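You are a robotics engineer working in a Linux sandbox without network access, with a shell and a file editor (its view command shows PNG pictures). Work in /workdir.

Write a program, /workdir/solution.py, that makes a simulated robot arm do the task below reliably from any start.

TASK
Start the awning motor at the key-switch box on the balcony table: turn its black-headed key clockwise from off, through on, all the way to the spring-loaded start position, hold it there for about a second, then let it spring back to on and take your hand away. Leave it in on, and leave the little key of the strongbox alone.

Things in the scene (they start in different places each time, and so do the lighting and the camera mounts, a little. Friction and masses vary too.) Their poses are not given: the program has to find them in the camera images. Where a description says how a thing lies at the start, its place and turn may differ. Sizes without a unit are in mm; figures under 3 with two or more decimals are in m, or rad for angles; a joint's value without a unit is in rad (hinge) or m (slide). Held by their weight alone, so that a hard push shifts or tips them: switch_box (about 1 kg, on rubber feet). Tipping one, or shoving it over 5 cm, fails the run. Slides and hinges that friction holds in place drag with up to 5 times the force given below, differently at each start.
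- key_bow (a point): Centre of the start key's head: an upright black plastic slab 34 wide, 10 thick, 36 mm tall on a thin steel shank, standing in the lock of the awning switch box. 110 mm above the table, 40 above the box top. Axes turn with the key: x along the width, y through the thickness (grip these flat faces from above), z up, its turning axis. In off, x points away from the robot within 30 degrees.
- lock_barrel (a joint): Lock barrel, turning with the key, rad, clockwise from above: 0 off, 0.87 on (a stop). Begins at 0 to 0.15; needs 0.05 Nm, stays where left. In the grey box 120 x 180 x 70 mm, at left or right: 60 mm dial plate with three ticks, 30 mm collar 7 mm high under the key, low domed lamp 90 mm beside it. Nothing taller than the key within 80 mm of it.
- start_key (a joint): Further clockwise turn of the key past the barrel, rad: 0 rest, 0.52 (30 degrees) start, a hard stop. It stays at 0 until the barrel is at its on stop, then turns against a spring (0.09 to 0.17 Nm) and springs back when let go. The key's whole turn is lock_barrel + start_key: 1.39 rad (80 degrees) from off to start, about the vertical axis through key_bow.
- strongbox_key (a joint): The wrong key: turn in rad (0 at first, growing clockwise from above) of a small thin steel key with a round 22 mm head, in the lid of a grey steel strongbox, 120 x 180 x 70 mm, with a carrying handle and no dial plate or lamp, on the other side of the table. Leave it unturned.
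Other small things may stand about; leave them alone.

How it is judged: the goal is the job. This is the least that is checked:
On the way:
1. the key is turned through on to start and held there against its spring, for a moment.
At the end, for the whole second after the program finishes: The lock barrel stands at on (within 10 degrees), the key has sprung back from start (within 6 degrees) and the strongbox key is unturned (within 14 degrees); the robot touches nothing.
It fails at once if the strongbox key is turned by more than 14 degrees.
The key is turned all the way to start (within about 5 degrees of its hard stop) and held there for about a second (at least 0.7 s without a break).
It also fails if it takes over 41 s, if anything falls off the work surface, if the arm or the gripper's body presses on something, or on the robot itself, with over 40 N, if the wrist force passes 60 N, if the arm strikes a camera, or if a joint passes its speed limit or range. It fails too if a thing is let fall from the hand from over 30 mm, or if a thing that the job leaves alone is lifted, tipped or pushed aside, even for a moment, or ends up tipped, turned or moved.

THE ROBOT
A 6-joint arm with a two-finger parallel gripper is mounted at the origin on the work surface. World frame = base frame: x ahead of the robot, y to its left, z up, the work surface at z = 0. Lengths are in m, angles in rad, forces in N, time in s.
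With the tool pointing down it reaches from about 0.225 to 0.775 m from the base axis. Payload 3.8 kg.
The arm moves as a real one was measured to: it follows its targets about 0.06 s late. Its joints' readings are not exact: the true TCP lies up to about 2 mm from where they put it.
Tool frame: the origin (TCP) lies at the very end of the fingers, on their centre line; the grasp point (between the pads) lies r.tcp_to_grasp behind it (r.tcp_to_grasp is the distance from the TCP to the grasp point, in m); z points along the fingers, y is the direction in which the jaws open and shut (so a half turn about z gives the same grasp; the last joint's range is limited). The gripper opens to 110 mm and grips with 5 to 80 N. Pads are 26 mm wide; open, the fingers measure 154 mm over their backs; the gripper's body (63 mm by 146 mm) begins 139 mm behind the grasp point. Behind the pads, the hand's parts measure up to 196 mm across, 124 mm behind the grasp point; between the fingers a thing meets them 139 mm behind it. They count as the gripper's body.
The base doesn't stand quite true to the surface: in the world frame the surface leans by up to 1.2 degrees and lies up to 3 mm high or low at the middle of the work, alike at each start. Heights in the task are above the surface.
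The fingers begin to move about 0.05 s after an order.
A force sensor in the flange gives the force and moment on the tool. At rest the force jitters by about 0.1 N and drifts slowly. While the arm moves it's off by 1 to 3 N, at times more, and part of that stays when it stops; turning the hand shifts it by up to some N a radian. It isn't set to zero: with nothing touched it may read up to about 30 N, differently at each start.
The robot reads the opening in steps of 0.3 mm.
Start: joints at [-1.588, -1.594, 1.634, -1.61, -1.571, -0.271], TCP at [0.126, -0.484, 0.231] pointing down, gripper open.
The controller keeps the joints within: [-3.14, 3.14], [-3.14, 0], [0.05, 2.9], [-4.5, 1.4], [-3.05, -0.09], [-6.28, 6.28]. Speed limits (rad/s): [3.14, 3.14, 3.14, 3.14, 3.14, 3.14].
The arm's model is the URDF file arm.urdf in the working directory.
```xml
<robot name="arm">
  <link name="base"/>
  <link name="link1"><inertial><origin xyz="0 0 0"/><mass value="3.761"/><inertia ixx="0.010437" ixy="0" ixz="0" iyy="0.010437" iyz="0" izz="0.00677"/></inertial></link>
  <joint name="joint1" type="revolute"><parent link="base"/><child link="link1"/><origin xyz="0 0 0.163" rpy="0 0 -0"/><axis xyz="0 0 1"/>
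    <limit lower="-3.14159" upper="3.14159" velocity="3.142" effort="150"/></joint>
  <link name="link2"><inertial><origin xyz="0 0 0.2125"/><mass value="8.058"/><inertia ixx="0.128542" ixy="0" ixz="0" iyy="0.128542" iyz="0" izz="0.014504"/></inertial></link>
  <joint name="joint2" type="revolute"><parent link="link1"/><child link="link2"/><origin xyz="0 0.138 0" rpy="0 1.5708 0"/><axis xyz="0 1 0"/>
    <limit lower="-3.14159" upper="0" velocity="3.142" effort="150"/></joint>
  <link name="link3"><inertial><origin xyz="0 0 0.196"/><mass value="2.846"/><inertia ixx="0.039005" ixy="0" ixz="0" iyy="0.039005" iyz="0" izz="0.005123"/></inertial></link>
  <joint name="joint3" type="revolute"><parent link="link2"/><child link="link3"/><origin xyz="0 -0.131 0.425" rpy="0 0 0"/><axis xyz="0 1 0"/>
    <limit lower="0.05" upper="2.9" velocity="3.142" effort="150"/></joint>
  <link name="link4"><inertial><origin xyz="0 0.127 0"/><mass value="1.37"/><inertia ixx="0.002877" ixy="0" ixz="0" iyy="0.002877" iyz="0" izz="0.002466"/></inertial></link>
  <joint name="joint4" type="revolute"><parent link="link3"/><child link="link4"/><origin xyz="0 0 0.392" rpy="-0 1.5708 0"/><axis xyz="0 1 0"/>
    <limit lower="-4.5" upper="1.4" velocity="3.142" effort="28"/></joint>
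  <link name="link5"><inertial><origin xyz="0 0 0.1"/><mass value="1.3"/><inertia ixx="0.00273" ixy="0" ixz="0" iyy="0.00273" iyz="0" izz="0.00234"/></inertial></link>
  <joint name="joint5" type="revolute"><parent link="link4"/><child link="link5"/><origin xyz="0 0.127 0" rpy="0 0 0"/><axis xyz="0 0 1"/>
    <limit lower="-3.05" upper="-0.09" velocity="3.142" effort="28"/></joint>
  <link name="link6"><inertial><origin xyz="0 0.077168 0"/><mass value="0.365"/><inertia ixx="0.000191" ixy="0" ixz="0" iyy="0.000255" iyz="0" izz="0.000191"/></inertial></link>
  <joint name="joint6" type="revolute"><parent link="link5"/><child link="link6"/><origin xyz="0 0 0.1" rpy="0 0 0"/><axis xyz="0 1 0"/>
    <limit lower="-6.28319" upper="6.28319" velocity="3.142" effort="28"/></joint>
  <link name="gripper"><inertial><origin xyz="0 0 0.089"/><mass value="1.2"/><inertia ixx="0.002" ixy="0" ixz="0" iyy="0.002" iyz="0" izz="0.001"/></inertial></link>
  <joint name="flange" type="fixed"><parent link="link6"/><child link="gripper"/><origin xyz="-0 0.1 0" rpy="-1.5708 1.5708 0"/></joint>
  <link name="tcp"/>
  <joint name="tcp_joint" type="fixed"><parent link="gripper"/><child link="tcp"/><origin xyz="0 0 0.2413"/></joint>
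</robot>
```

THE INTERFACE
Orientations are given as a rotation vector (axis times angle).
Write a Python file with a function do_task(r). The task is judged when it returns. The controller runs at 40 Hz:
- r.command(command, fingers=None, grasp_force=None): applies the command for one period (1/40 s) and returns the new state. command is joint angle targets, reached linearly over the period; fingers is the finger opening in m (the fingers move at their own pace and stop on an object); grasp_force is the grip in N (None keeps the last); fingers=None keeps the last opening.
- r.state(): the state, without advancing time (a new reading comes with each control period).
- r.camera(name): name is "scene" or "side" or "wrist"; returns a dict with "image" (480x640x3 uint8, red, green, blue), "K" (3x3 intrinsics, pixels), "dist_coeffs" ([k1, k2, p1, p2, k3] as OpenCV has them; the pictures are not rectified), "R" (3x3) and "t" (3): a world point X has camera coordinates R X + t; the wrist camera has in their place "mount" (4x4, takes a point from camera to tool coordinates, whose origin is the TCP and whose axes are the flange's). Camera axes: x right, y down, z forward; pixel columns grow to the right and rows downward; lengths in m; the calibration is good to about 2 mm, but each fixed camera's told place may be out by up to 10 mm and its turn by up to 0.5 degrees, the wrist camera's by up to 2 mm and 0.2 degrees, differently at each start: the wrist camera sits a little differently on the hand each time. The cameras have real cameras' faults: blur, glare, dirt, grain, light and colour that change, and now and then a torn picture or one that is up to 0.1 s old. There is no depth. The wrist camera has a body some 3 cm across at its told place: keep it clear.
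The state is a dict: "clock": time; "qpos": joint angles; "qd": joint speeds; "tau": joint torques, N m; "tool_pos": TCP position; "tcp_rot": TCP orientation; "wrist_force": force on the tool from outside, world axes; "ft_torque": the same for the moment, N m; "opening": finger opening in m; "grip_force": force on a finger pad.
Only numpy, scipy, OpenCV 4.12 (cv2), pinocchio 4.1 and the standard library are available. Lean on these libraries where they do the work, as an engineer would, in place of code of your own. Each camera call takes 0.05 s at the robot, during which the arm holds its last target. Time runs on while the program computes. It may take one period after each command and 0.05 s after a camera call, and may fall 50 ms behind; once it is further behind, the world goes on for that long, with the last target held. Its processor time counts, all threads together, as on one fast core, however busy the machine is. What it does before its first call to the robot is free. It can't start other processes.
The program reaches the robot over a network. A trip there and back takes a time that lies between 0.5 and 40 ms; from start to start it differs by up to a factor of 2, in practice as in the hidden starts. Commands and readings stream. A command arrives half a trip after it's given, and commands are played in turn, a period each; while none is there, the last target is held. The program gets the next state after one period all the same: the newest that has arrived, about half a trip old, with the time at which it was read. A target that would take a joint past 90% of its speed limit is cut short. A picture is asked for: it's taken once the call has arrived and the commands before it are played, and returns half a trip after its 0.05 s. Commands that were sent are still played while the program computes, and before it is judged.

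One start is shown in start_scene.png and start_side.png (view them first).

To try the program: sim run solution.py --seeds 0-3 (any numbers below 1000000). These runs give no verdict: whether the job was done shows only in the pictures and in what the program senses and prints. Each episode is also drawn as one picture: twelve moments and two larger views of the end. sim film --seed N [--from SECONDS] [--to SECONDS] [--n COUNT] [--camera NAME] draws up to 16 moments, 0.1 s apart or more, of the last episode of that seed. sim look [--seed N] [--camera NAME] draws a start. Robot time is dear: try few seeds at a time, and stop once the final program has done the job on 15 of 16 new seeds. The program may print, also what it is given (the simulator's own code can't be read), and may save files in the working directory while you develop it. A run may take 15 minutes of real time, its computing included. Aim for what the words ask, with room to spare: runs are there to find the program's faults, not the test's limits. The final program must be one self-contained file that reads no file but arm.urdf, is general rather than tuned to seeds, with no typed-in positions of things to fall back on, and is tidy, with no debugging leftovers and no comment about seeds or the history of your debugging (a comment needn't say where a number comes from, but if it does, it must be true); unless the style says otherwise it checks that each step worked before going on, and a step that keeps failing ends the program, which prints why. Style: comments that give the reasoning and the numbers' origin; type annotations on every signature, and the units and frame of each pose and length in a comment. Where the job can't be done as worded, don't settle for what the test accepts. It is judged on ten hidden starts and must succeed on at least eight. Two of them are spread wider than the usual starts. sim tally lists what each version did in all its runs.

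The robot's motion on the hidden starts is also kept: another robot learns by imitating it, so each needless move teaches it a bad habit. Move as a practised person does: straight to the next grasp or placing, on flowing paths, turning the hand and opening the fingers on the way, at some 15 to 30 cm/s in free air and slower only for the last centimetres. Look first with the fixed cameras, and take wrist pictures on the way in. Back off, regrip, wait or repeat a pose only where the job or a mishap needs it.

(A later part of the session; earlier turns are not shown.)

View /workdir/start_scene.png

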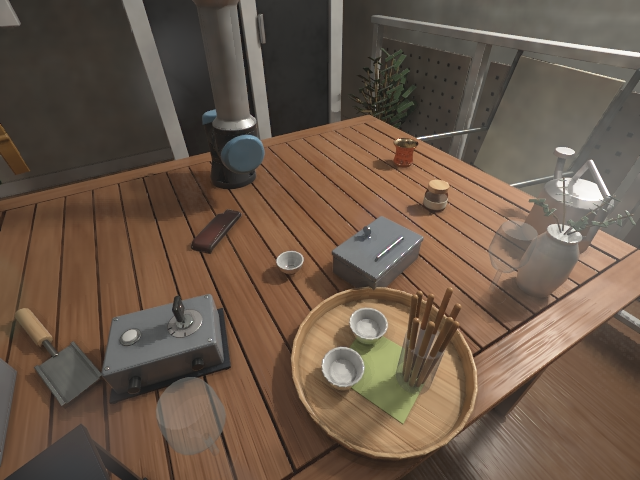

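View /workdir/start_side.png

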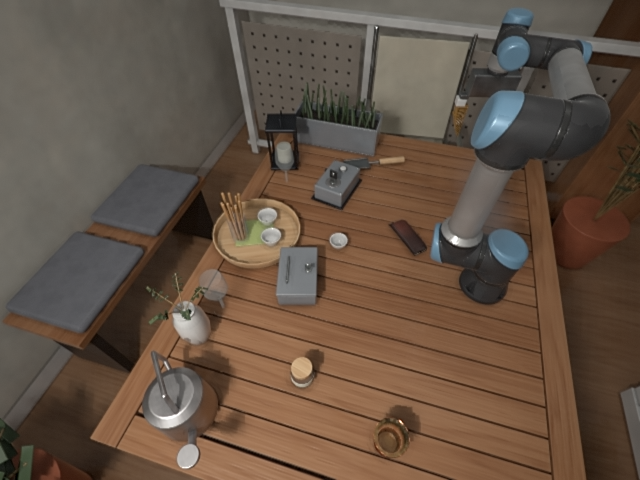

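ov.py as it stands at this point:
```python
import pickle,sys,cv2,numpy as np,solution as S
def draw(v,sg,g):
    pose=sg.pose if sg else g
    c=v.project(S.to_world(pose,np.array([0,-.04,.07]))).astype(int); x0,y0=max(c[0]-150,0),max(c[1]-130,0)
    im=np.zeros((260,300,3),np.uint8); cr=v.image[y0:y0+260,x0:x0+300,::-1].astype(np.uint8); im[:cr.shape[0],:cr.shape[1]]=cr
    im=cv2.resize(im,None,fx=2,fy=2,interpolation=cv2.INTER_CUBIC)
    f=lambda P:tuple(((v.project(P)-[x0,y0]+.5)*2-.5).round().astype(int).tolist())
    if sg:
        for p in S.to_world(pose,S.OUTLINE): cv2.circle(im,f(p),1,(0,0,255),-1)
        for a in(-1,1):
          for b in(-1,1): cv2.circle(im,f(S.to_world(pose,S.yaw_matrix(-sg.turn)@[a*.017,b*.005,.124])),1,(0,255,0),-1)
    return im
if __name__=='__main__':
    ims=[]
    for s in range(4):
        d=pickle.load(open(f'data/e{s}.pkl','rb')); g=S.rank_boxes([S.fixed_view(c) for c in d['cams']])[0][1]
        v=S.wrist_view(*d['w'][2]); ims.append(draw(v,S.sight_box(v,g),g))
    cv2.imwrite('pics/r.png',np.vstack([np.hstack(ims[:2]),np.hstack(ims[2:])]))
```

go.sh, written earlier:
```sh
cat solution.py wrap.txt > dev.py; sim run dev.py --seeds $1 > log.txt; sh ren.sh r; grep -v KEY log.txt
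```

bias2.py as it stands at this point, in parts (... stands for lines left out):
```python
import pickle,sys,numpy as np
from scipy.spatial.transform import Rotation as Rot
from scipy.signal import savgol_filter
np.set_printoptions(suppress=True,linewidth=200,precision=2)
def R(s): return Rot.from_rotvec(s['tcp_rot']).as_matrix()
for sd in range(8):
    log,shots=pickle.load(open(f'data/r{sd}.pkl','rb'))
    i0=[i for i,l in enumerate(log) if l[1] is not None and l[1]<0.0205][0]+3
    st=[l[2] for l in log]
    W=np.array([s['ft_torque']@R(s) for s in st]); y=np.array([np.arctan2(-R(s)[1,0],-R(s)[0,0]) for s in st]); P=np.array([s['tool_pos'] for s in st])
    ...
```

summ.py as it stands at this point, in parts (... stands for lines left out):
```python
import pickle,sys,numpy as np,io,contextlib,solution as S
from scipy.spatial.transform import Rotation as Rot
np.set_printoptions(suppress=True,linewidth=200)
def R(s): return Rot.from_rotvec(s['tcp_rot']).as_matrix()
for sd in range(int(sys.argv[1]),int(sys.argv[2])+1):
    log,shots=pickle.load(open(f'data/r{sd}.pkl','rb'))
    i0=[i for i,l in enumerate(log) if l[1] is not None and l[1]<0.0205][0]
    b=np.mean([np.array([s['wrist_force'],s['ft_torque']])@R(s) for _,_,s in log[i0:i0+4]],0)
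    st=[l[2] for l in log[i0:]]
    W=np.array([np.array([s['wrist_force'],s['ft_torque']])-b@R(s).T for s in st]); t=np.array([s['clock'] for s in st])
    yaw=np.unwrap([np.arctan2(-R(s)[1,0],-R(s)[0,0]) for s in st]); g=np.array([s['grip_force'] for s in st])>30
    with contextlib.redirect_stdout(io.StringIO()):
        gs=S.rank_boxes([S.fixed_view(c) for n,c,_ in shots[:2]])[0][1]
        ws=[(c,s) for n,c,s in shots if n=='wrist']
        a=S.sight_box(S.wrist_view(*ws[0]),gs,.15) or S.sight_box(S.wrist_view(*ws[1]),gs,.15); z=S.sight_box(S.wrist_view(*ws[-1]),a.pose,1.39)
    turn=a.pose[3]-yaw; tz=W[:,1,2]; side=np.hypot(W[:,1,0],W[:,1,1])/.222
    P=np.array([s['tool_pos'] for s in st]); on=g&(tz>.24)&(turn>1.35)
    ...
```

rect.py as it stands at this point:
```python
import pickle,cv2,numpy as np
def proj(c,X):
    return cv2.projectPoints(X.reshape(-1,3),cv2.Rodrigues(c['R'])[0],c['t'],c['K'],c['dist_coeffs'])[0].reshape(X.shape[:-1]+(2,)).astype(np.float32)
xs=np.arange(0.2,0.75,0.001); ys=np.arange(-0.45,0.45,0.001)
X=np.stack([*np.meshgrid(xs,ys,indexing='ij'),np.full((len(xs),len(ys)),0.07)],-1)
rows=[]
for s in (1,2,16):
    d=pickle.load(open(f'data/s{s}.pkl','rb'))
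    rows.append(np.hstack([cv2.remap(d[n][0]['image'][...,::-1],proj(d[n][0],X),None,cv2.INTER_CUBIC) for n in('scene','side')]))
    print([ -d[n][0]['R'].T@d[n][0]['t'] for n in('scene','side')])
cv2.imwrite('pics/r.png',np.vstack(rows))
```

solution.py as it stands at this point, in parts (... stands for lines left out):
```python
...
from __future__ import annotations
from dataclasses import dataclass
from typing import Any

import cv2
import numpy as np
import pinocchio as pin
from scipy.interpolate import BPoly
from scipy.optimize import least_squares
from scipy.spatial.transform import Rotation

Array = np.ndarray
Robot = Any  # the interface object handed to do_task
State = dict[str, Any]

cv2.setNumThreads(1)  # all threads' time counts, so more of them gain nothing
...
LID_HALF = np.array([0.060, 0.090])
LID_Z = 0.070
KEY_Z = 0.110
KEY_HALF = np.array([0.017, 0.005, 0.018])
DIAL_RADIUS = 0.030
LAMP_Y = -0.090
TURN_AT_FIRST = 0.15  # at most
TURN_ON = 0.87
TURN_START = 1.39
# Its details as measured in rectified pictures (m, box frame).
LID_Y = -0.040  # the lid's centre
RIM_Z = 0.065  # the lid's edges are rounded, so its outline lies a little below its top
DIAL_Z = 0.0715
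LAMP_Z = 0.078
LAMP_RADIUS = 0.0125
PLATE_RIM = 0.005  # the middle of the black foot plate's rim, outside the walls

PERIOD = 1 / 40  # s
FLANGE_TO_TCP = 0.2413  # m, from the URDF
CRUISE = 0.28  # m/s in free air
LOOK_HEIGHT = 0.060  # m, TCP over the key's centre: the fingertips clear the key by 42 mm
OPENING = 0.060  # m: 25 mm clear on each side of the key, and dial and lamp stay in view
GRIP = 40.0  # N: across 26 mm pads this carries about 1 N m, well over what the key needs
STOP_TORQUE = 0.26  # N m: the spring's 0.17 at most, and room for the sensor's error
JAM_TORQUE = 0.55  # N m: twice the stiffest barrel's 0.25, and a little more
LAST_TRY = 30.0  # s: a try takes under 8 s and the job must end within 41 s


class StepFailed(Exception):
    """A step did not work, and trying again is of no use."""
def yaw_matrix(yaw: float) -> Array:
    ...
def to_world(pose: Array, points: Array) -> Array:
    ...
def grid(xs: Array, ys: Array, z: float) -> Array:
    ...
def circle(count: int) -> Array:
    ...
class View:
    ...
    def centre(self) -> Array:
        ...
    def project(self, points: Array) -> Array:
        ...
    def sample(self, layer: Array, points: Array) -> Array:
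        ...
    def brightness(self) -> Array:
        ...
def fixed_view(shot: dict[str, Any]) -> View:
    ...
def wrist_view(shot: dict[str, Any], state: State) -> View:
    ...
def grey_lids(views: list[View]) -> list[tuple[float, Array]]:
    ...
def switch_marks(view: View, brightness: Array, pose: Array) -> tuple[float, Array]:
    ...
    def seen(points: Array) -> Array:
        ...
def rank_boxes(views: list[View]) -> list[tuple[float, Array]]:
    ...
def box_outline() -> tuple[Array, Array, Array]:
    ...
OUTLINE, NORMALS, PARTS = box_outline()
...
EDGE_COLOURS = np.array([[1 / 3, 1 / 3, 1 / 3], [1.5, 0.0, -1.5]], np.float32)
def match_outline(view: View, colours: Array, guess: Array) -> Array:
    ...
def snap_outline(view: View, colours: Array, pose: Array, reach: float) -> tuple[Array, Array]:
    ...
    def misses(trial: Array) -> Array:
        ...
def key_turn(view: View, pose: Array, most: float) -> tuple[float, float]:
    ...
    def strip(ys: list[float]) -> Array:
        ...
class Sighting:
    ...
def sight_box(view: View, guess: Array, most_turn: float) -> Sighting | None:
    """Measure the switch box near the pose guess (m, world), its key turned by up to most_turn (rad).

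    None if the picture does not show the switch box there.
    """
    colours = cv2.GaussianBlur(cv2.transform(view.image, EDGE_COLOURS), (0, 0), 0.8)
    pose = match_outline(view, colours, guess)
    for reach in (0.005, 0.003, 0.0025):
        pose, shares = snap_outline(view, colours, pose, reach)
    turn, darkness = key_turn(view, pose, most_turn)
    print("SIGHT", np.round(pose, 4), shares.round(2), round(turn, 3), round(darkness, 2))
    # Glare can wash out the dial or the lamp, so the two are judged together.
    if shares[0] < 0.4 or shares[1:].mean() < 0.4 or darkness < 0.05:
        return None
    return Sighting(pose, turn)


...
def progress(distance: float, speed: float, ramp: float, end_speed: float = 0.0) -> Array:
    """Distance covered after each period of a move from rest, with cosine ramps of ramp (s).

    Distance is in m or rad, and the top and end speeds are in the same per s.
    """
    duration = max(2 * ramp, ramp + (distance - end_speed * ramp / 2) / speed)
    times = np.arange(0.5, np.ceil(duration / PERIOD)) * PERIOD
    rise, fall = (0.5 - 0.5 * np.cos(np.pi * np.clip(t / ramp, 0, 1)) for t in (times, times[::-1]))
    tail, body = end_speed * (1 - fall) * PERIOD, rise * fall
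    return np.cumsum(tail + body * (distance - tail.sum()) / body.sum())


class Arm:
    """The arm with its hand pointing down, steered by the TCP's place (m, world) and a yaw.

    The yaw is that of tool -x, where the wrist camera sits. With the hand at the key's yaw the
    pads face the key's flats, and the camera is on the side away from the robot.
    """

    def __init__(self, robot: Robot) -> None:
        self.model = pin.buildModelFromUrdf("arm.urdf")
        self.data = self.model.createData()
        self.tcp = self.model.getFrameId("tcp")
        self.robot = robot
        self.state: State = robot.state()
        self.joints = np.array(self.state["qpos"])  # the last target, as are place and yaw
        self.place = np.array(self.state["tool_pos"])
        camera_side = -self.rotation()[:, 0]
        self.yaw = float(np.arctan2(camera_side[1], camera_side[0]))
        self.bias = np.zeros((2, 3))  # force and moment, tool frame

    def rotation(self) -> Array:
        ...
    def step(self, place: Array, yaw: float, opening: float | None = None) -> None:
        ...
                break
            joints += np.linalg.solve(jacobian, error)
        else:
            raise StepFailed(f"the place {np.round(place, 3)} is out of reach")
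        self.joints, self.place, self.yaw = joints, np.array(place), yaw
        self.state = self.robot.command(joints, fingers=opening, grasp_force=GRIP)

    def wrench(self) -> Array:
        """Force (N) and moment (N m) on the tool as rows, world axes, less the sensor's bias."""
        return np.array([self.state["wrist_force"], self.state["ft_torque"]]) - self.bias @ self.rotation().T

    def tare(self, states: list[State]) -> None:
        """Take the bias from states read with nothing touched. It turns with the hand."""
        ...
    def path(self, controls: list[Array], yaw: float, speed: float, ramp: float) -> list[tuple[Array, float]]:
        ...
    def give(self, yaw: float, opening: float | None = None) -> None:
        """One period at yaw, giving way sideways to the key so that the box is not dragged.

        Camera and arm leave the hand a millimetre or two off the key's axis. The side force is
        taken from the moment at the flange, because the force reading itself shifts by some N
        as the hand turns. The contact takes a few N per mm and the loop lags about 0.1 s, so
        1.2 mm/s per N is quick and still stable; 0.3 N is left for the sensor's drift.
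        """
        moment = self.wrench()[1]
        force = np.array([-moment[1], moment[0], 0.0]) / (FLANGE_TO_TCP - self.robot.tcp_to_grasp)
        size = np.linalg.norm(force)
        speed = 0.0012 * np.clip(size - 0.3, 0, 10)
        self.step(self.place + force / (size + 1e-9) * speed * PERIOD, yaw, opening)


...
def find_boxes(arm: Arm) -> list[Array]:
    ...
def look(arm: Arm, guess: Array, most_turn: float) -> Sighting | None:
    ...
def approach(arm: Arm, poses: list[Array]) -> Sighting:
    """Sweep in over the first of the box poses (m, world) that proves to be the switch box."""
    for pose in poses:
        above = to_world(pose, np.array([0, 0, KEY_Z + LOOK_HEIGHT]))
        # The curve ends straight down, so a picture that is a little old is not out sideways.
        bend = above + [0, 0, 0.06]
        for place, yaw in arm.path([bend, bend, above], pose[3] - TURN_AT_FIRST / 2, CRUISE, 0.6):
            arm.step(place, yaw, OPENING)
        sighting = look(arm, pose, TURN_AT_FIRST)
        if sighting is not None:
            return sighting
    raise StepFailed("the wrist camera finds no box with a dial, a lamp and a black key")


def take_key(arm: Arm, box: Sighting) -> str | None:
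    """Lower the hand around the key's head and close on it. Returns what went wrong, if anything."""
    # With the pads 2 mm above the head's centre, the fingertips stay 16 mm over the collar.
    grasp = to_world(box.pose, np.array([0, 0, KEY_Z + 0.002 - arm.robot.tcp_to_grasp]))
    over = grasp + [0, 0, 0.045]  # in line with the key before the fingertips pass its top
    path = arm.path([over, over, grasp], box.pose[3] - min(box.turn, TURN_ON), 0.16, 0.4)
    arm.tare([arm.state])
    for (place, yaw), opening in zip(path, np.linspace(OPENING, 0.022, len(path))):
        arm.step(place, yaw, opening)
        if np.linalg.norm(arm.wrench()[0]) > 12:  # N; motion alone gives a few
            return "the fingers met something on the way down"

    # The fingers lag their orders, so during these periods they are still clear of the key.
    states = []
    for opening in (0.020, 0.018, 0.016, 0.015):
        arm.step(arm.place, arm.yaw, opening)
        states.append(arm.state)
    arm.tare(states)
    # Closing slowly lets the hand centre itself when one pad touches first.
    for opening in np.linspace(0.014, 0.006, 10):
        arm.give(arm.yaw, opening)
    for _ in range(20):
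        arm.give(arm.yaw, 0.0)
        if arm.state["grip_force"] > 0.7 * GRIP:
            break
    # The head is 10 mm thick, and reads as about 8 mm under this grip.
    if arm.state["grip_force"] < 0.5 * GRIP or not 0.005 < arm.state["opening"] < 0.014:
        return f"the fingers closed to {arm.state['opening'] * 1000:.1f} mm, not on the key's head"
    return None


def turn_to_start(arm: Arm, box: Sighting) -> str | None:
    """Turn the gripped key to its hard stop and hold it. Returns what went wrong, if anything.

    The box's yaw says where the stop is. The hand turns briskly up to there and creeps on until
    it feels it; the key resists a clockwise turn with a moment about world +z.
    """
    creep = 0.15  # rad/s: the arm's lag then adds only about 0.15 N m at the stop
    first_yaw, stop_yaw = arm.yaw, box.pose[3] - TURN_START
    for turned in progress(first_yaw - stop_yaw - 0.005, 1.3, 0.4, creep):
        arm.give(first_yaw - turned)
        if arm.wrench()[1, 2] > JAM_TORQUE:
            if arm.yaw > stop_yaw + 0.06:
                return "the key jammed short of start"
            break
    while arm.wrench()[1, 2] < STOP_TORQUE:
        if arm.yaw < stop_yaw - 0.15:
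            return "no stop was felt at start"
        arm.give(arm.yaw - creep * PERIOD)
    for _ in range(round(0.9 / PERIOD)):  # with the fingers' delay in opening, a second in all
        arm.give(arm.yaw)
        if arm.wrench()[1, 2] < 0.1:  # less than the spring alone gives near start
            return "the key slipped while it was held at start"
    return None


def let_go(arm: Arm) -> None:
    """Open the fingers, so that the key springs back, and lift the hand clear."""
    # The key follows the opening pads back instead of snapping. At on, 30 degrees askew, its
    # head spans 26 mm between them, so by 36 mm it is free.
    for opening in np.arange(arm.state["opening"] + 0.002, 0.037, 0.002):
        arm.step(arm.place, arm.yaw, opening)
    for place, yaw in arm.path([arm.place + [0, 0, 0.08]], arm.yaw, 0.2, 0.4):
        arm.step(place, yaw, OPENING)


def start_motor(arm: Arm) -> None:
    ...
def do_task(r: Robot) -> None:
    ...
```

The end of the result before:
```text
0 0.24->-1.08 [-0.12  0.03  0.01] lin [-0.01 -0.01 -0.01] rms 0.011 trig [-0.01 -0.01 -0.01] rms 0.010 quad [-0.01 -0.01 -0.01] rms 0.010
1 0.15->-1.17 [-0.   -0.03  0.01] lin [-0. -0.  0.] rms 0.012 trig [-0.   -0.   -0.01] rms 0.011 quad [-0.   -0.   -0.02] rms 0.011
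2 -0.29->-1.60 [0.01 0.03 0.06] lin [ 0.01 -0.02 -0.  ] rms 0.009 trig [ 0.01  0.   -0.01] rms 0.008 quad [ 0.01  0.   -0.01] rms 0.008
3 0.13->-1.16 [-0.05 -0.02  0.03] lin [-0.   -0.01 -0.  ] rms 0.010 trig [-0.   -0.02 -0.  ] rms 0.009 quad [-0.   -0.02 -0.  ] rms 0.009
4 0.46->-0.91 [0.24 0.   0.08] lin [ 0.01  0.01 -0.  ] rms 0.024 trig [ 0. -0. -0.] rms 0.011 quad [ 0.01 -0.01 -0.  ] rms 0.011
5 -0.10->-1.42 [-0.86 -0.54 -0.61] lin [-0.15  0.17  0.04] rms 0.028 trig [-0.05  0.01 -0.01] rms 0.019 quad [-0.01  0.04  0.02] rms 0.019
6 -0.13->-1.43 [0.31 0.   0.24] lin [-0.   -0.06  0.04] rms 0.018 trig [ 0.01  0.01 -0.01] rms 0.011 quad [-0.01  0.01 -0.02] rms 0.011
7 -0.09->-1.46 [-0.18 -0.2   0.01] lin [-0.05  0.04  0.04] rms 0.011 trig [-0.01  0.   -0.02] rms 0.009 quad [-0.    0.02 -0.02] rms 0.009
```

```bash
cd /workdir; python3 - <<'E'
s=open('solution.py').read()
def rep(a,b):
    global s
    assert s.count(a)==1,a
    s=s.replace(a,b)
def between(a,b,new):
    global s
    i=s.index(a); j=s.index(b,i) if b else len(s)
    s=s[:i]+new+s[j:]
rep("from scipy.spatial","from scipy.signal import savgol_filter\nfrom scipy.spatial")
between("STOP_TORQUE =","LAST_TRY",'''STOP_RISE = 0.08  # N m over the spring's moment: some 8 times the sensor's jitter
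JAM_TORQUE = 0.6  # N m: more than the stiffest barrel (0.25) and spring (0.17) together
''')
rep('''class Arm:
''','''def hand_yaw(state: State) -> float:
    """The measured yaw (rad, world) of tool -x, the side on which the wrist camera sits."""
    x, y, _ = Rotation.from_rotvec(state["tcp_rot"]).apply([-1.0, 0.0, 0.0])
    return float(np.arctan2(y, x))


class ForceSensor:
    """The flange's force and moment, less a zero that shifts as the hand turns.

    Over the key's turn the zero was seen to shift by up to 0.6 N m, several times the spring's
    moment. But it follows the hand's yaw repeatably, as a + b cos(yaw) + c sin(yaw), and on the
    way in the hand sweeps about the same yaws in free air, so it is learned there.
    """

    def __init__(self) -> None:
        self.places: list[Array] = []  # TCP, m, world
        self.terms: list[Array] = []
        self.readings: list[Array] = []
        self.zero = np.zeros((3, 6))

    @staticmethod
    def unpack(state: State) -> tuple[Array, Array]:
        """The zero's terms (1, cos yaw, sin yaw), and force (N) and moment (N m) in world axes."""
        yaw = hand_yaw(state)
        return np.array([1.0, np.cos(yaw), np.sin(yaw)]), np.append(state["wrist_force"], state["ft_torque"])

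    @staticmethod
    def turned(wrench: Array, terms: Array, sense: int) -> Array:
        """A force and moment (N, N m) from the hand's yawed axes to the world's (+1) or back (-1)."""
        return (wrench.reshape(2, 3) @ yaw_matrix(sense * np.arctan2(terms[2], terms[1])).T).ravel()

    def note(self, state: State) -> None:
        """Keep a reading taken with nothing touched."""
        terms, wrench = self.unpack(state)
        self.places.append(np.array(state["tool_pos"]))
        self.terms.append(terms)
        self.readings.append(self.turned(wrench, terms, -1))

    def tare(self) -> None:
        """Fit the zero to the readings kept, and pin it to the last four, taken nearly at rest."""
        terms, readings = np.array(self.terms), np.array(self.readings)
        # Speeding up sideways loads the sensor with the gripper's mass, so such readings count less.
        swerve = savgol_filter(np.array(self.places)[:, :2], 9, 2, deriv=2, delta=PERIOD, axis=0, mode="nearest")
        weights = 1 / (1 + (swerve ** 2).sum(1, keepdims=True) / 0.1 ** 2)
        damping = 0.03 * np.eye(3)[1:]  # keeps b and c sane if the hand has hardly turned
        self.zero = np.linalg.lstsq(np.vstack([terms * weights, damping]),
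                                    np.vstack([readings * weights, np.zeros((2, 6))]), rcond=None)[0]
        self.zero[0] += (readings[-4:] - terms[-4:] @ self.zero).mean(0)

    def read(self, state: State) -> Array:
        """Force (N) and moment (N m) on the tool as two rows, world axes."""
        terms, wrench = self.unpack(state)
        return (wrench - self.turned(terms @ self.zero, terms, 1)).reshape(2, 3)


class Arm:
''')
between("    The yaw is that of tool -x, where",'    """\n\n    def __init__(self, robot','''    With the hand at the key's yaw, the pads face the key's flats and the wrist camera is on the
    side away from the robot.
''')
between("        camera_side = -self","    def step(",'''        self.yaw = hand_yaw(self.state)
        self.sensor = ForceSensor()

''')
between("    def wrench(self)","    def path(",'''    def fly(self, place: Array, yaw: float, opening: float) -> None:
        """As step (m, rad; world), for free air: the reading teaches the sensor its zero."""
        self.step(place, yaw, opening)
        self.sensor.note(self.state)

    def wrench(self) -> Array:
        """Force (N) and moment (N m) on the tool as two rows, world axes."""
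        return self.sensor.read(self.state)

''')
rep('''because the force reading itself shifts by some N
        as the hand turns. The contact takes a few N per mm and the loop lags about 0.1 s, so
        1.2 mm/s per N is quick and still stable; 0.3 N is left for the sensor's drift.''','''which is far steadier in motion than the force
        reading. The contact takes a few N per mm and the loop lags about 0.1 s, so 1.2 mm/s
        per N is quick and still stable; 0.3 N is left for the sensor's drift.''')
rep('''CRUISE, 0.6):
            arm.step(''','''CRUISE, 0.6):
            arm.fly(''')
rep("    arm.tare([arm.state])\n","    arm.sensor.tare()\n")
rep("        arm.step(place, yaw, opening)\n        if np","        arm.fly(place, yaw, opening)\n        if np")
between("    states = []\n    for opening in (0.020","    # Closing slowly",'''    for opening in (0.020, 0.018, 0.016, 0.015):
        arm.fly(arm.place, arm.yaw, opening)
    arm.sensor.tare()
''')
between("    creep = 0.15","def let_go",'''    creep = 0.12  # rad/s: the arm's lag then adds only about 0.1 N m at the stop
    first_yaw, stop_yaw = arm.yaw, box.pose[3] - TURN_START
    torques = []
    for turned in progress(first_yaw - stop_yaw, 1.3, 0.4, creep):
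        arm.give(first_yaw - turned)
        torques.append(arm.wrench()[1, 2])
        if torques[-1] > JAM_TORQUE:
            return "the key jammed short of start"
    # The stop shows as a rise over the spring's moment just before, whatever the zero's error.
    spring = np.median(torques[-10:])
    while arm.wrench()[1, 2] < spring + STOP_RISE:
        if arm.yaw < stop_yaw - 0.15:
            return "no stop was felt at start"
        arm.give(arm.yaw - creep * PERIOD)
    for _ in range(round(0.9 / PERIOD)):  # with the fingers' delay in opening, a second in all
        arm.give(arm.yaw)
        if arm.wrench()[1, 2] < spring - STOP_RISE:
            return "the key slipped while it was held at start"
    return None


''')
rep("0.2, 0.4):\n        arm.step(","0.2, 0.4):\n        arm.fly(")
open('solution.py','w').write(s)

s=open('summ.py').read()
between("    b=np.mean","; t=np.array",'''    fs=S.ForceSensor(); [fs.note(l[2]) for l in log[:i0+4]]; fs.tare(); st=[l[2] for l in log[i0:]]
    W=np.array([fs.read(s) for s in st])''')
rep("on=g&(tz>.24)&(turn>1.35)","sp=np.median(tz[g&(turn>1.25)&(turn<1.37)]); on=g&(tz>sp+.05)&(turn>1.35)")
rep(" nshots"," res {W[-15:,1].mean(0).round(2)} nshots")
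open('summ.py','w').write(s)
E
sh go.sh 5,6,8-13 | grep -v drawn; python3 summ.py 5 6; python3 summ.py 8 13
```

```text
seed 5: ran (9.27 s, 0.19 s of it while the program computed)
  peaks (forces smoothed over 0.04 s; joint_speed as a share of its limit): {'wrist_N': 2.61, 'joint_speed': 0.4}
  printed:
    RANK [(3.03, [0.446, -0.098, 0.0, 0.0]), (1.64, [0.591, 0.339, 0.0, -0.436])]
    SIGHT [ 0.4474 -0.0982 -0.0014 -0.0371] [0.86 0.58 0.96] 0.06 0.8
    SIGHT [ 0.446  -0.0981 -0.0053 -0.0341] [0.87 0.69 0.38] 0.885 0.47
    Done: the key was held at start and stands at on.
seed 6: ran (10.47 s, 0.13 s of it while the program computed)
  peaks (forces smoothed over 0.04 s; joint_speed as a share of its limit): {'wrist_N': 2.39, 'joint_speed': 0.41}
  printed:
    RANK [(2.37, [0.493, 0.294, 0.0, 0.0]), (1.44, [0.729, -0.181, 0.0, -0.262])]
    SIGHT [ 0.4899  0.2918 -0.0032  0.0174] [0.52 0.78 1.  ] 0.15 0.66
    SIGHT [ 0.4904  0.2922 -0.003   0.0167] [0.59 0.79 1.  ] 0.87 0.64
    Done: the key was held at start and stands at on.
seed 8: ran (8.27 s, 0.12 s of it while the program computed)
  peaks (forces smoothed over 0.04 s; joint_speed as a share of its limit): {'wrist_N': 2.97, 'joint_speed': 0.28}
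  printed:
    RANK [(2.26, [0.535, 0.335, 0.0, 0.0]), (1.28, [0.49, -0.078, 0.0, 0.175]), (0.81, [0.537, -0.56, 0.0, 0.0])]
    SIGHT [ 0.5186  0.3501 -0.0041  0.1425] [0.36 0.82 1.  ] 0.045 0.52
    SIGHT [ 0.5186  0.3501 -0.0039  0.1417] [0.33 0.83 1.  ] 0.045 0.52
    SIGHT [ 0.5185  0.3501 -0.0039  0.1425] [0.33 0.82 1.  ] 0.045 0.52
    SIGHT [ 0.5184  0.3501 -0.0042  0.1421] [0.37 0.76 1.  ] 0.045 0.52
    SIGHT [ 0.4858 -0.0595  0.0077  0.2238] [0.79 0.4  0.33] 0.06 0.0
    SIGHT [ 0.4857 -0.0595  0.0076  0.2254] [0.79 0.28 0.29] 0.045 -0.0
    SIGHT [ 0.4857 -0.0595  0.0077  0.2236] [0.79 0.35 0.25] 0.03 -0.0
    SIGHT [ 0.4857 -0.0594  0.0081  0.2238] [0.79 0.33 0.25] 0.0 -0.0
    Stopped: the wrist camera finds no box with a dial, a lamp and a black key.
seed 9: ran (9.09 s, 0.13 s of it while the program computed)
  peaks (forces smoothed over 0.04 s; joint_speed as a share of its limit): {'wrist_N': 2.54, 'joint_speed': 0.41}
  printed:
    RANK [(2.85, [0.49, -0.171, 0.0, 0.0]), (1.2, [0.593, 0.234, 0.0, 0.262])]
    SIGHT [ 0.4948 -0.1826  0.0007 -0.0601] [0.91 0.84 0.96] 0.12 0.55
    SIGHT [ 0.4937 -0.1821 -0.0008 -0.0575] [0.65 0.72 1.  ] 0.9 0.34
    Done: the key was held at start and stands at on.
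seed 10: ran (10.88 s, 0.18 s of it while the program computed)
  peaks (forces smoothed over 0.04 s; joint_speed as a share of its limit): {'wrist_N': 5.05, 'joint_speed': 0.4}
  printed:
    RANK [(2.75, [0.495, 0.373, 0.0, 0.0]), (1.24, [0.504, -0.301, 0.0, 0.262])]
    SIGHT [ 0.4923  0.3629 -0.0045  0.0288] [0.59 0.7  1.  ] 0.0 0.5
    SIGHT [ 0.4946  0.3631 -0.0058  0.0292] [0.73 0.88 1.  ] 0.885 0.83
    Done: the key was held at start and stands at on.
seed 11: ran (9.9 s, 0.17 s of it while the program computed)
  peaks (forces smoothed over 0.04 s; joint_speed as a share of its limit): {'wrist_N': 3.17, 'joint_speed': 0.41}
  printed:
    RANK [(3.15, [0.41, 0.158, 0.0, -0.524]), (1.03, [0.491, -0.254, 0.0, -0.785])]
    SIGHT [ 0.4026  0.1648 -0.0049 -0.5113] [0.51 0.75 1.  ] 0.135 0.42
    SIGHT [ 0.4046  0.1657 -0.0039 -0.5108] [0.77 0.87 1.  ] 0.87 0.82
    Done: the key was held at start and stands at on.
seed 12: ran (9.17 s, 0.17 s of it while the program computed)
  peaks (forces smoothed over 0.04 s; joint_speed as a share of its limit): {'wrist_N': 2.77, 'joint_speed': 0.4}
  printed:
    RANK [(2.81, [0.477, -0.17, 0.0, -0.349]), (1.21, [0.491, 0.222, 0.0, -0.175]), (0.82, [0.547, -0.549, 0.0, 0.0])]
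    SIGHT [ 0.4695 -0.1704  0.0024 -0.3448] [0.71 0.61 0.75] 0.03 0.88
    SIGHT [ 0.4684 -0.1716  0.0024 -0.3465] [0.74 0.77 0.67] 0.9 0.59
    Done: the key was held at start and stands at on.
seed 13: ran (10.81 s, 0.12 s of it while the program computed)
  peaks (forces smoothed over 0.04 s; joint_speed as a share of its limit): {'wrist_N': 3.95, 'joint_speed': 0.41}
  printed:
    RANK [(3.01, [0.582, 0.339, 0.0, -0.524]), (1.32, [0.566, -0.257, 0.0, -0.175]), (0.63, [0.583, -0.561, 0.0, -0.611])]
    SIGHT [ 0.5858  0.3373 -0.0036 -0.5678] [0.91 0.67 0.83] 0.045 0.64
    SIGHT [ 0.5847  0.3376 -0.0033 -0.5689] [0.76 0.7  1.  ] 0.885 0.76
    Done: the key was held at start and stands at on.
8 run
5 barrel 0.09 spring 0.18 peak 0.39 hold 0.38 0.97s at 1.417 side pk 4.4 turn 2.7 give 2.4 coarse [-1.  0.  1. 37.] dbox [-1.4  0.1 -3.8  3. ] key 0.06->0.89 res [ 0.01 -0.04  0.01] nshots 4 T 7.8
6 barrel 0.14 spring 0.16 peak 0.37 hold 0.36 0.97s at 1.423 side pk 2.7 turn 1.8 give 1.7 coarse [  3.   2.   3. -17.] dbox [ 0.5  0.4  0.2 -0.7] key 0.15->0.87 res [0.01 0.01 0.01] nshots 4 T 9.1
Traceback (most recent call last):
  File "/workdir/summ.py", line 7, in <module>
    i0=[i for i,l in enumerate(log) if l[1] is not None and l[1]<0.0205][0]
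       ~~~~~~~~~~~~~~~~~~~~~~~~~~~~~~~~~~~~~~~~~~~~~~~~~~~~~~~~~~~~~~~~~^^^
IndexError: list index out of range
```

```bash
cd /workdir; cat > ov2.py <<'E'
import pickle,sys,cv2,numpy as np,solution as S
from ov import draw
ims=[]
for a in sys.argv[1:]:
    sd,k=map(int,a.split(':')); log,shots=pickle.load(open(f'data/r{sd}.pkl','rb'))
    rk=S.rank_boxes([S.fixed_view(c) for n,c,_ in shots[:2]]); n,c,s=[x for x in shots if x[0]=='wrist'][k]
    g=min((p for _,p in rk),key=lambda p:np.linalg.norm(p[:2]-s['tool_pos'][:2]))
    v=S.wrist_view(c,s); col=cv2.GaussianBlur(cv2.transform(v.image,S.EDGE_COLOURS),(0,0),.8); p=S.match_outline(v,col,g)
    for r in (.005,.003,.0025): p,sh=S.snap_outline(v,col,p,r)
    im=draw(v,S.Sighting(p,S.key_turn(v,p,1.39)[0]),g); cv2.putText(im,a+str(sh.round(2)),(5,20),0,.7,(0,255,255),2); ims.append(im)
cv2.imwrite('pics/r.png',np.vstack([np.hstack(ims[i:i+3]) for i in range(0,len(ims),3)]))
E
python3 ov2.py 8:0 8:5 6:0 11:0 5:1 4:1 10:0 9:1 12:0; python3 summ.py 9 13
```

View /workdir/pics/r.png

```text
9 barrel 0.15 spring 0.17 peak 0.35 hold 0.34 0.97s at 1.417 side pk 3.6 turn 1.0 give 0.5 coarse [-5. 12. -1. 60.] dbox [-1.1  0.5 -1.4  2.6] key 0.12->0.90 res [ 0.01 -0.01  0.01] nshots 4 T 7.7
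10 barrel 0.17 spring 0.17 peak 0.38 hold 0.37 0.97s at 1.417 side pk 8.7 turn 1.3 give 1.3 coarse [  3.  10.   4. -29.] dbox [ 2.3  0.2 -1.3  0.4] key 0.00->0.89 res [-0.01  0.    0.01] nshots 4 T 9.5
11 barrel 0.11 spring 0.19 peak 0.41 hold 0.39 0.97s at 1.417 side pk 5.6 turn 2.7 give 3.0 coarse [  7.  -7.   5. -12.] dbox [2.  0.9 1.  0.5] key 0.14->0.87 res [ 0.04 -0.04  0.04] nshots 4 T 8.5
12 barrel 0.14 spring 0.17 peak 0.36 hold 0.35 0.98s at 1.417 side pk 6.2 turn 2.1 give 2.4 coarse [ 7. -0. -2. -4.] dbox [-1.1 -1.2 -0.1 -1.7] key 0.03->0.90 res [-0.04 -0.11  0.02] nshots 4 T 7.7
13 barrel 0.10 spring 0.15 peak 0.34 hold 0.33 0.95s at 1.420 side pk 7.7 turn 0.9 give 0.7 coarse [-4.  1.  4. 44.] dbox [-1.1  0.3  0.3 -1.1] key 0.04->0.89 res [ 0.07 -0.03 -0.01] nshots 4 T 9.4
```

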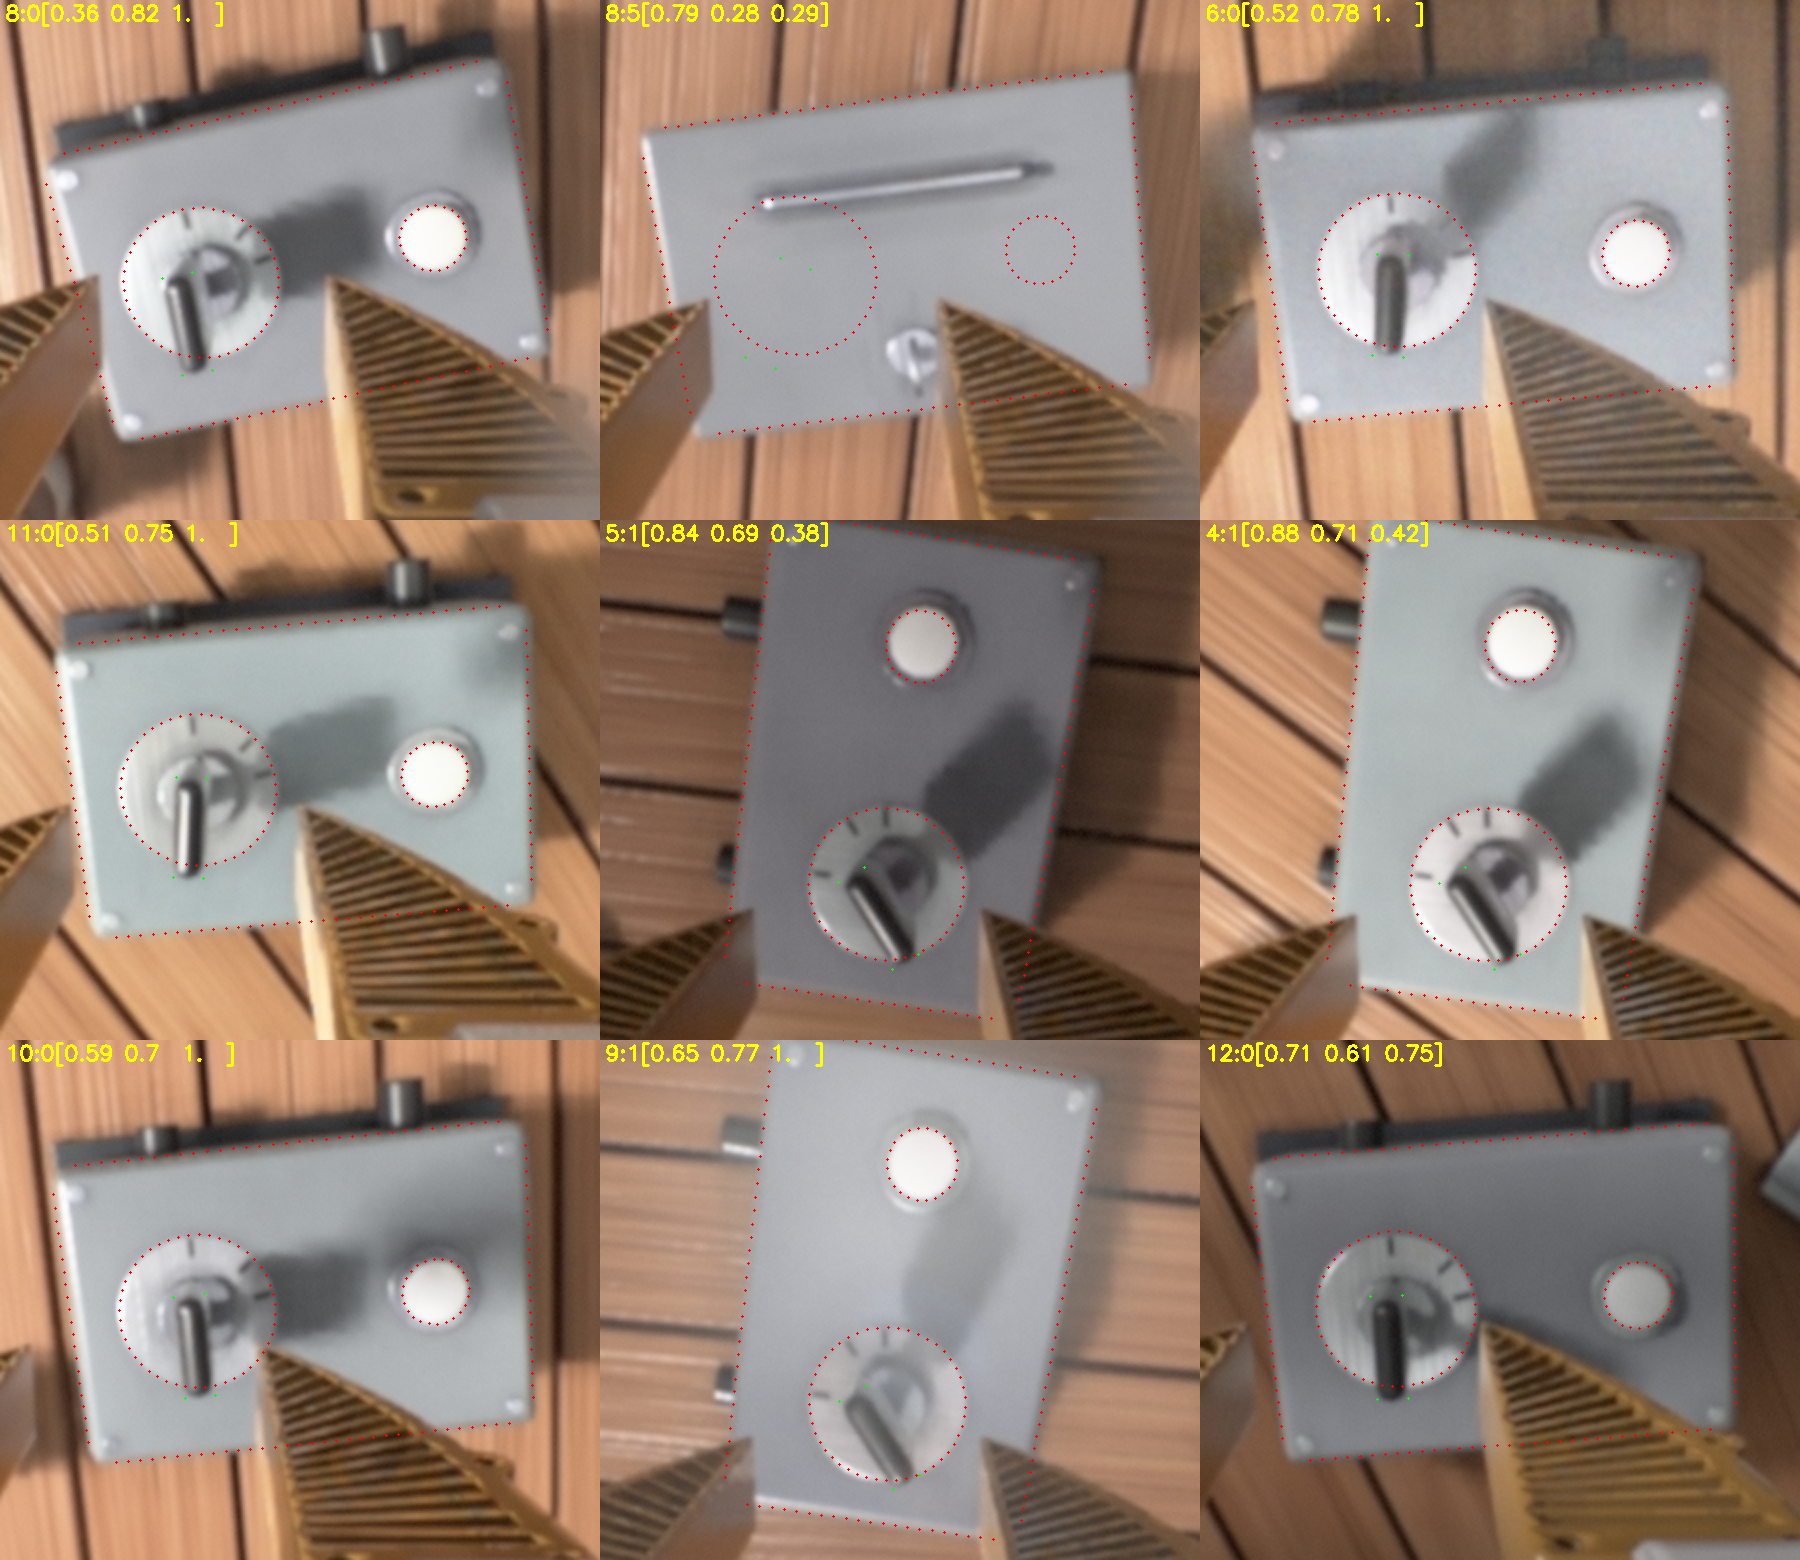

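```bash
cd /workdir; cat > res.py <<'E'
import pickle,sys,cv2,numpy as np,solution as S
np.set_printoptions(suppress=True,linewidth=200,precision=2)
A=[]
for sd in range(14):
    log,shots=pickle.load(open(f'data/r{sd}.pkl','rb'))
    g=S.rank_boxes([S.fixed_view(c) for n,c,_ in shots[:2]])[0][1]
    for n,c,s in [x for x in shots if x[0]=='wrist'][:2]:
        v=S.wrist_view(c,s); col=cv2.GaussianBlur(cv2.transform(v.image,S.EDGE_COLOURS),(0,0),.8); p=S.match_outline(v,col,g)
        for r in (.005,.003,.0025): p,sh=S.snap_outline(v,col,p,r)
        o=np.arange(-.004,.0041,.0002); ac=S.to_world(p,S.OUTLINE[:,None]+o[:,None]*S.NORMALS[:,None])
        st=cv2.GaussianBlur(np.linalg.norm(np.gradient(v.sample(col,ac),axis=1),axis=-1),(7,1),1.5); vis=~v.sample(v.fingers,ac).any(1); e=o[st.argmax(1)]*1e3
        grp=[(S.PARTS==0)&(S.NORMALS@d>.9) for d in S.circle(4)]+[S.PARTS==1,S.PARTS==2]
        A.append([np.median(e[k&vis]) for k in grp]); print(sd,np.array(A[-1]),sh,(p*1e3).round(1))
print(np.nanmean(A,0))
E
python3 res.py
```

```text
0 [ 0.  -0.2  0.   0.2  0.4 -0.2] [0.92 0.67 0.67] [625.8 345.8  -2.1 360. ]
0 [ 0.   0.  -0.1 -1.4  0.8  0.3] [0.78 0.45 0.96] [627.2 347.8  -3.4 342.9]
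1 [ 0.8 -0.5  0.2  0.  -0.2 -0.2] [0.86 0.81 0.75] [ 503.  -270.3    2.4  267.4]
1 [ 0.  -0.1 -2.8  0.  -0.1 -0.6] [0.82 0.85 0.79] [ 504.8 -269.7    2.2  260.9]
2 [ 2.6 -0.1 -0.2  0.   0.8 -0.1] [0.65 0.6  1.  ] [ 548.   300.2   -4.9 -174.5]
2 [ 0.2 -0.4  0.2 -1.6 -0.2 -0.4] [0.76 0.74 1.  ] [ 549.7  301.2   -4.5 -175.6]
3 [ 0.4 -0.2  0.  -1.8  0.  -0.4] [0.8  0.94 0.75] [ 536.2 -233.4    2.   261.4]
3 [ 0.  -0.2  0.  -2.4  0.  -0.6] [0.74 0.9  0.88] [ 536.6 -233.2    1.1  256.7]
4 [ 0.2 -0.2  0.2 -0.2  0.   0. ] [0.96 0.78 1.  ] [415.6 264.1  -6.2 520.1]
4 [ 0.   0.  -0.8  0.   0.6 -0.6] [0.88 0.71 0.42] [416.  264.9  -8.8 519.1]
5 [ 0.4 -0.2  0.3 -0.4  0.  -0.2] [0.86 0.58 0.96] [447.4 -98.2  -1.4 -37.1]
5 [ 0.2 -0.2  0.2 -0.2  0.4 -0.7] [0.84 0.69 0.38] [446.  -98.2  -4.9 -34.5]
6 [-2.8 -0.1 -0.2 -0.6  0.2 -0.2] [0.52 0.78 1.  ] [489.9 291.8  -3.2  17.4]
6 [-1.   0.   0.  -1.6  0.  -0.4] [0.6  0.77 1.  ] [490.4 292.3  -3.1  16.7]
7 [ 0.   0.   0.  -0.2  0.  -0.7] [0.84 0.85 0.92] [ 439.9 -175.9    1.2  -41.2]
7 [ 0.   0.   0.  -1.8  0.2 -0.6] [0.73 0.9  0.88] [ 441.  -175.3   -0.5  -42.5]
8 [ 2.6  1.4  0.  -1.4  0.2 -0.2] [0.36 0.82 1.  ] [518.6 350.1  -4.1 142.5]
8 [ 2.6  1.4  0.2 -1.4  0.2 -0.2] [0.33 0.83 1.  ] [518.6 350.1  -3.9 141.7]
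9 [ 0.   0.6  0.2 -0.2 -0.2 -0.4] [0.91 0.84 0.96] [ 494.8 -182.6    0.7  -60.1]
9 [ 0.  -0.2 -0.4 -2.   0.  -0.4] [0.65 0.77 1.  ] [ 493.7 -182.1   -0.7  -57.5]
10 [ 0.8  2.6  0.  -0.8  0.  -0.4] [0.59 0.7  1.  ] [492.3 362.9  -4.5  28.8]
10 [ 0.  -0.8  0.2 -1.6  0.2 -0.2] [0.73 0.88 1.  ] [494.6 363.1  -5.7  28.3]
11 [3.2 0.1 0.1 0.4 0.  0. ] [0.51 0.75 1.  ] [ 402.6  164.8   -4.9 -511.3]
11 [ 0.2 -0.4  0.2 -1.6  0.  -0.3] [0.77 0.85 1.  ] [ 404.5  165.7   -3.9 -510.8]
12 [ 0.8 -0.4  0.  -0.2  0.  -0.2] [0.71 0.61 0.75] [ 469.5 -170.4    2.4 -344.8]
12 [ 0.  -0.2 -0.4 -2.6  0.  -0.6] [0.76 0.81 0.75] [ 468.4 -171.6    2.4 -346.5]
13 [ 0.2 -0.2  0.   0.2  0.2 -0.6] [0.91 0.67 0.83] [ 585.8  337.3   -3.6 -567.8]
13 [ 0.  -0.8  0.  -1.8  0.4 -0.5] [0.8  0.68 0.96] [ 584.7  337.5   -3.1 -568.8]
[ 0.41  0.03 -0.1  -0.89  0.14 -0.34]
```

```bash
cd /workdir; python3 - <<'E'
s=open('solution.py').read()
def rep(a,b):
    global s
    assert s.count(a)==1,a
    s=s.replace(a,b)
rep("LAMP_RADIUS = 0.0125","LAMP_RADIUS = 0.012")
rep('''    # Glare can wash out the dial or the lamp, so the two are judged together.
    if shares[0] < 0.4 or shares[1:].mean() < 0.4 or darkness < 0.05:''','''    # Glare or shade can spoil any one part, so the three are judged together; chance alone gives
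    # a share of about 0.35. The strongbox has the same outline, but nothing dark at the key's place.
    if shares.mean() < 0.5 or darkness < 0.08:''')
open('solution.py','w').write(s)
E
cat > stress.py <<'E'
import pickle,io,contextlib,cv2,numpy as np,solution as S
np.set_printoptions(suppress=True,linewidth=200,precision=2)
rng=np.random.default_rng(0)
def deg(im):
    im=im.astype(np.float32); yy,xx=np.mgrid[:480,:640]
    im=cv2.GaussianBlur(im,(0,0),rng.uniform(.3,1.3))*rng.uniform(.45,1.35)*rng.uniform(.88,1.12,3)
    a=rng.uniform(0,.5)*np.exp(-((xx-rng.uniform(150,500))**2+(yy-rng.uniform(150,350))**2)/2/rng.uniform(60,200)**2)[...,None]
    return np.clip(im*(1-a)+a*230+rng.normal(0,rng.uniform(0,7),im.shape),0,255).astype(np.uint8)
with contextlib.redirect_stdout(io.StringIO()):
  E=[];rej=0
  for sd in range(14):
    log,shots=pickle.load(open(f'data/r{sd}.pkl','rb'))
    g=S.rank_boxes([S.fixed_view(c) for n,c,_ in shots[:2]])[0][1]; n,c,s=shots[2]; ref=S.sight_box(S.wrist_view(c,s),g,.15)
    for k in range(15):
        o=S.sight_box(S.wrist_view(dict(c,image=deg(c['image'])),s),ref.pose+rng.uniform(-1,1,4)*[.025,.025,0,.2],.15)
        if o is None: rej+=1
        else: E.append(np.append(o.pose-ref.pose,o.turn-ref.turn)*1e3)
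E=np.abs(E); print('wrist rej',rej,'of',rej+len(E),'p95',np.percentile(E,95,0),'max',E.max(0))
bad=0;E=[]
for sd in range(24):
    d=pickle.load(open(f'data/s{sd}.pkl','rb')); cs=[d[n][0] for n in('scene','side')]; ref=S.rank_boxes([S.fixed_view(c) for c in cs])[0][1]
    for k in range(6):
        o=S.rank_boxes([S.fixed_view(dict(c,image=deg(c['image']))) for c in cs]); e=np.abs(o[0][1]-ref)
        if e[:2].max()>.025 or e[3]>.2: bad+=1; print(sd,ref,[(round(a,2),p) for a,p in o])
print('fixed bad',bad,'of 144')
E
python3 stress.py;  sh go.sh 8,14,16,20,21,22 | grep -v drawn; python3 summ.py 8 8; python3 summ.py 14 14; python3 summ.py 16 16;python3 summ.py 20 22
```

```text
wrist rej 6 of 210 p95 [ 0.54  0.37  1.53  3.85 30.  ] max [ 1.18  0.6   3.38 10.48 45.  ]
8 [0.54 0.34 0.   0.  ] [(1.77, array([0.52, 0.34, 0.  , 0.26])), (1.07, array([ 0.5 , -0.08,  0.  ,  0.17])), (0.67, array([ 0.55, -0.56,  0.  ,  0.  ]))]
fixed bad 1 of 144
seed 8: ran (10.68 s, 0.12 s of it while the program computed)
  peaks (forces smoothed over 0.04 s; joint_speed as a share of its limit): {'wrist_N': 2.37, 'joint_speed': 0.41}
  printed:
    RANK [(2.26, [0.535, 0.335, 0.0, 0.0]), (1.28, [0.49, -0.078, 0.0, 0.175]), (0.81, [0.537, -0.56, 0.0, 0.0])]
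    SIGHT [ 0.5191  0.3498 -0.0024  0.1395] [0.41 0.86 0.79] 0.045 0.51
    SIGHT [ 0.5198  0.3499 -0.0029  0.1406] [0.67 0.85 1.  ] 0.87 0.75
    Done: the key was held at start and stands at on.
seed 14: ran (8.96 s, 0.17 s of it while the program computed)
  peaks (forces smoothed over 0.04 s; joint_speed as a share of its limit): {'wrist_N': 2.59, 'joint_speed': 0.41}
  printed:
    RANK [(3.0, [0.488, -0.233, 0.0, 0.262]), (1.29, [0.6, 0.231, 0.0, 0.175])]
    SIGHT [ 0.4803 -0.2344  0.0012  0.3342] [0.94 0.76 1.  ] 0.105 0.71
    SIGHT [ 0.4802 -0.2333 -0.0007  0.3367] [0.64 0.74 0.88] 0.87 0.47
    Done: the key was held at start and stands at on.
seed 16: ran (9.65 s, 0.12 s of it while the program computed)
  peaks (forces smoothed over 0.04 s; joint_speed as a share of its limit): {'wrist_N': 2.45, 'joint_speed': 0.41}
  printed:
    RANK [(2.62, [0.691, -0.181, 0.0, -0.087]), (1.54, [0.458, 0.275, 0.0, 0.524])]
    SIGHT [ 0.6812 -0.1758  0.0016 -0.108 ] [0.66 0.75 0.79] 0.105 0.65
    SIGHT [ 0.6825 -0.1752  0.0012 -0.106 ] [0.79 0.88 1.  ] 0.885 0.47
    Done: the key was held at start and stands at on.
seed 20: ran (9.34 s, 0.18 s of it while the program computed)
  peaks (forces smoothed over 0.04 s; joint_speed as a share of its limit): {'wrist_N': 2.52, 'joint_speed': 0.41}
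  printed:
    RANK [(3.16, [0.521, -0.175, 0.0, 0.175]), (1.23, [0.458, 0.307, 0.0, 0.175])]
    SIGHT [ 0.511  -0.1701  0.0007  0.2224] [0.63 0.81 1.  ] 0.09 0.67
    SIGHT [ 0.512  -0.1699  0.0009  0.2178] [0.81 0.83 1.  ] 0.885 0.74
    Done: the key was held at start and stands at on.
seed 21: ran (10.55 s, 0.12 s of it while the program computed)
  peaks (forces smoothed over 0.04 s; joint_speed as a share of its limit): {'wrist_N': 2.39, 'joint_speed': 0.4}
  printed:
    RANK [(2.18, [0.59, 0.257, 0.0, -0.262]), (1.27, [0.607, -0.186, 0.0, -0.698])]
    SIGHT [ 0.6006  0.2503 -0.0015 -0.2825] [0.74 0.81 1.  ] 0.09 0.76
    SIGHT [ 0.5992  0.2497 -0.0027 -0.2817] [0.84 0.83 1.  ] 0.87 0.79
    Done: the key was held at start and stands at on.
seed 22: ran (9.14 s, 0.14 s of it while the program computed)
  peaks (forces smoothed over 0.04 s; joint_speed as a share of its limit): {'wrist_N': 2.55, 'joint_speed': 0.41}
  printed:
    RANK [(3.04, [0.479, -0.183, 0.0, -0.175]), (1.12, [0.556, 0.253, 0.0, 0.698]), (0.75, [0.555, -0.561, 0.0, 0.0]), (0.57, [0.491, 0.35, 0.0, 0.611])]
    SIGHT [ 0.485  -0.1842 -0.0009 -0.2111] [0.77 0.85 1.  ] 0.12 0.82
    SIGHT [ 0.4853 -0.1836 -0.0013 -0.2088] [0.66 0.85 1.  ] 0.885 0.61
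    Done: the key was held at start and stands at on.
6 run
8 barrel 0.18 spring 0.18 peak 0.36 hold 0.35 0.95s at 1.414 side pk 4.8 turn 1.1 give 0.6 coarse [  16.  -15.    2. -139.] dbox [ 0.6  0.1 -0.5  1.1] key 0.04->0.87 res [-0.   -0.01  0.  ] nshots 4 T 9.3
14 barrel 0.10 spring 0.16 peak 0.35 hold 0.33 0.97s at 1.414 side pk 4.1 turn 1.2 give 0.5 coarse [  7.   1.  -1. -72.] dbox [-0.2  1.1 -1.9  2.6] key 0.10->0.87 res [ 0. -0.  0.] nshots 4 T 7.5
16 barrel 0.12 spring 0.17 peak 0.36 hold 0.35 0.97s at 1.414 side pk 3.7 turn 2.0 give 1.1 coarse [10. -5. -2. 21.] dbox [ 1.3  0.6 -0.5  2. ] key 0.10->0.89 res [0.03 0.01 0.  ] nshots 4 T 8.3
20 barrel 0.18 spring 0.25 peak 0.46 hold 0.45 0.97s at 1.429 side pk 4.5 turn 1.7 give 0.9 coarse [ 10.  -4.  -1. -48.] dbox [ 0.9  0.2  0.2 -4.6] key 0.09->0.89 res [ 0.   -0.    0.02] nshots 4 T 7.9
21 barrel 0.19 spring 0.19 peak 0.39 hold 0.38 0.97s at 1.423 side pk 2.3 turn 1.6 give 1.1 coarse [-10.   6.   2.  21.] dbox [-1.4 -0.6 -1.1  0.8] key 0.09->0.87 res [ 0.01 -0.03 -0.02] nshots 4 T 9.2
22 barrel 0.17 spring 0.24 peak 0.45 hold 0.44 0.97s at 1.429 side pk 2.3 turn 1.5 give 1.4 coarse [-6.  2.  1. 37.] dbox [ 0.3  0.7 -0.4  2.3] key 0.12->0.89 res [-0.01 -0.02 -0.01] nshots 4 T 7.8
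```

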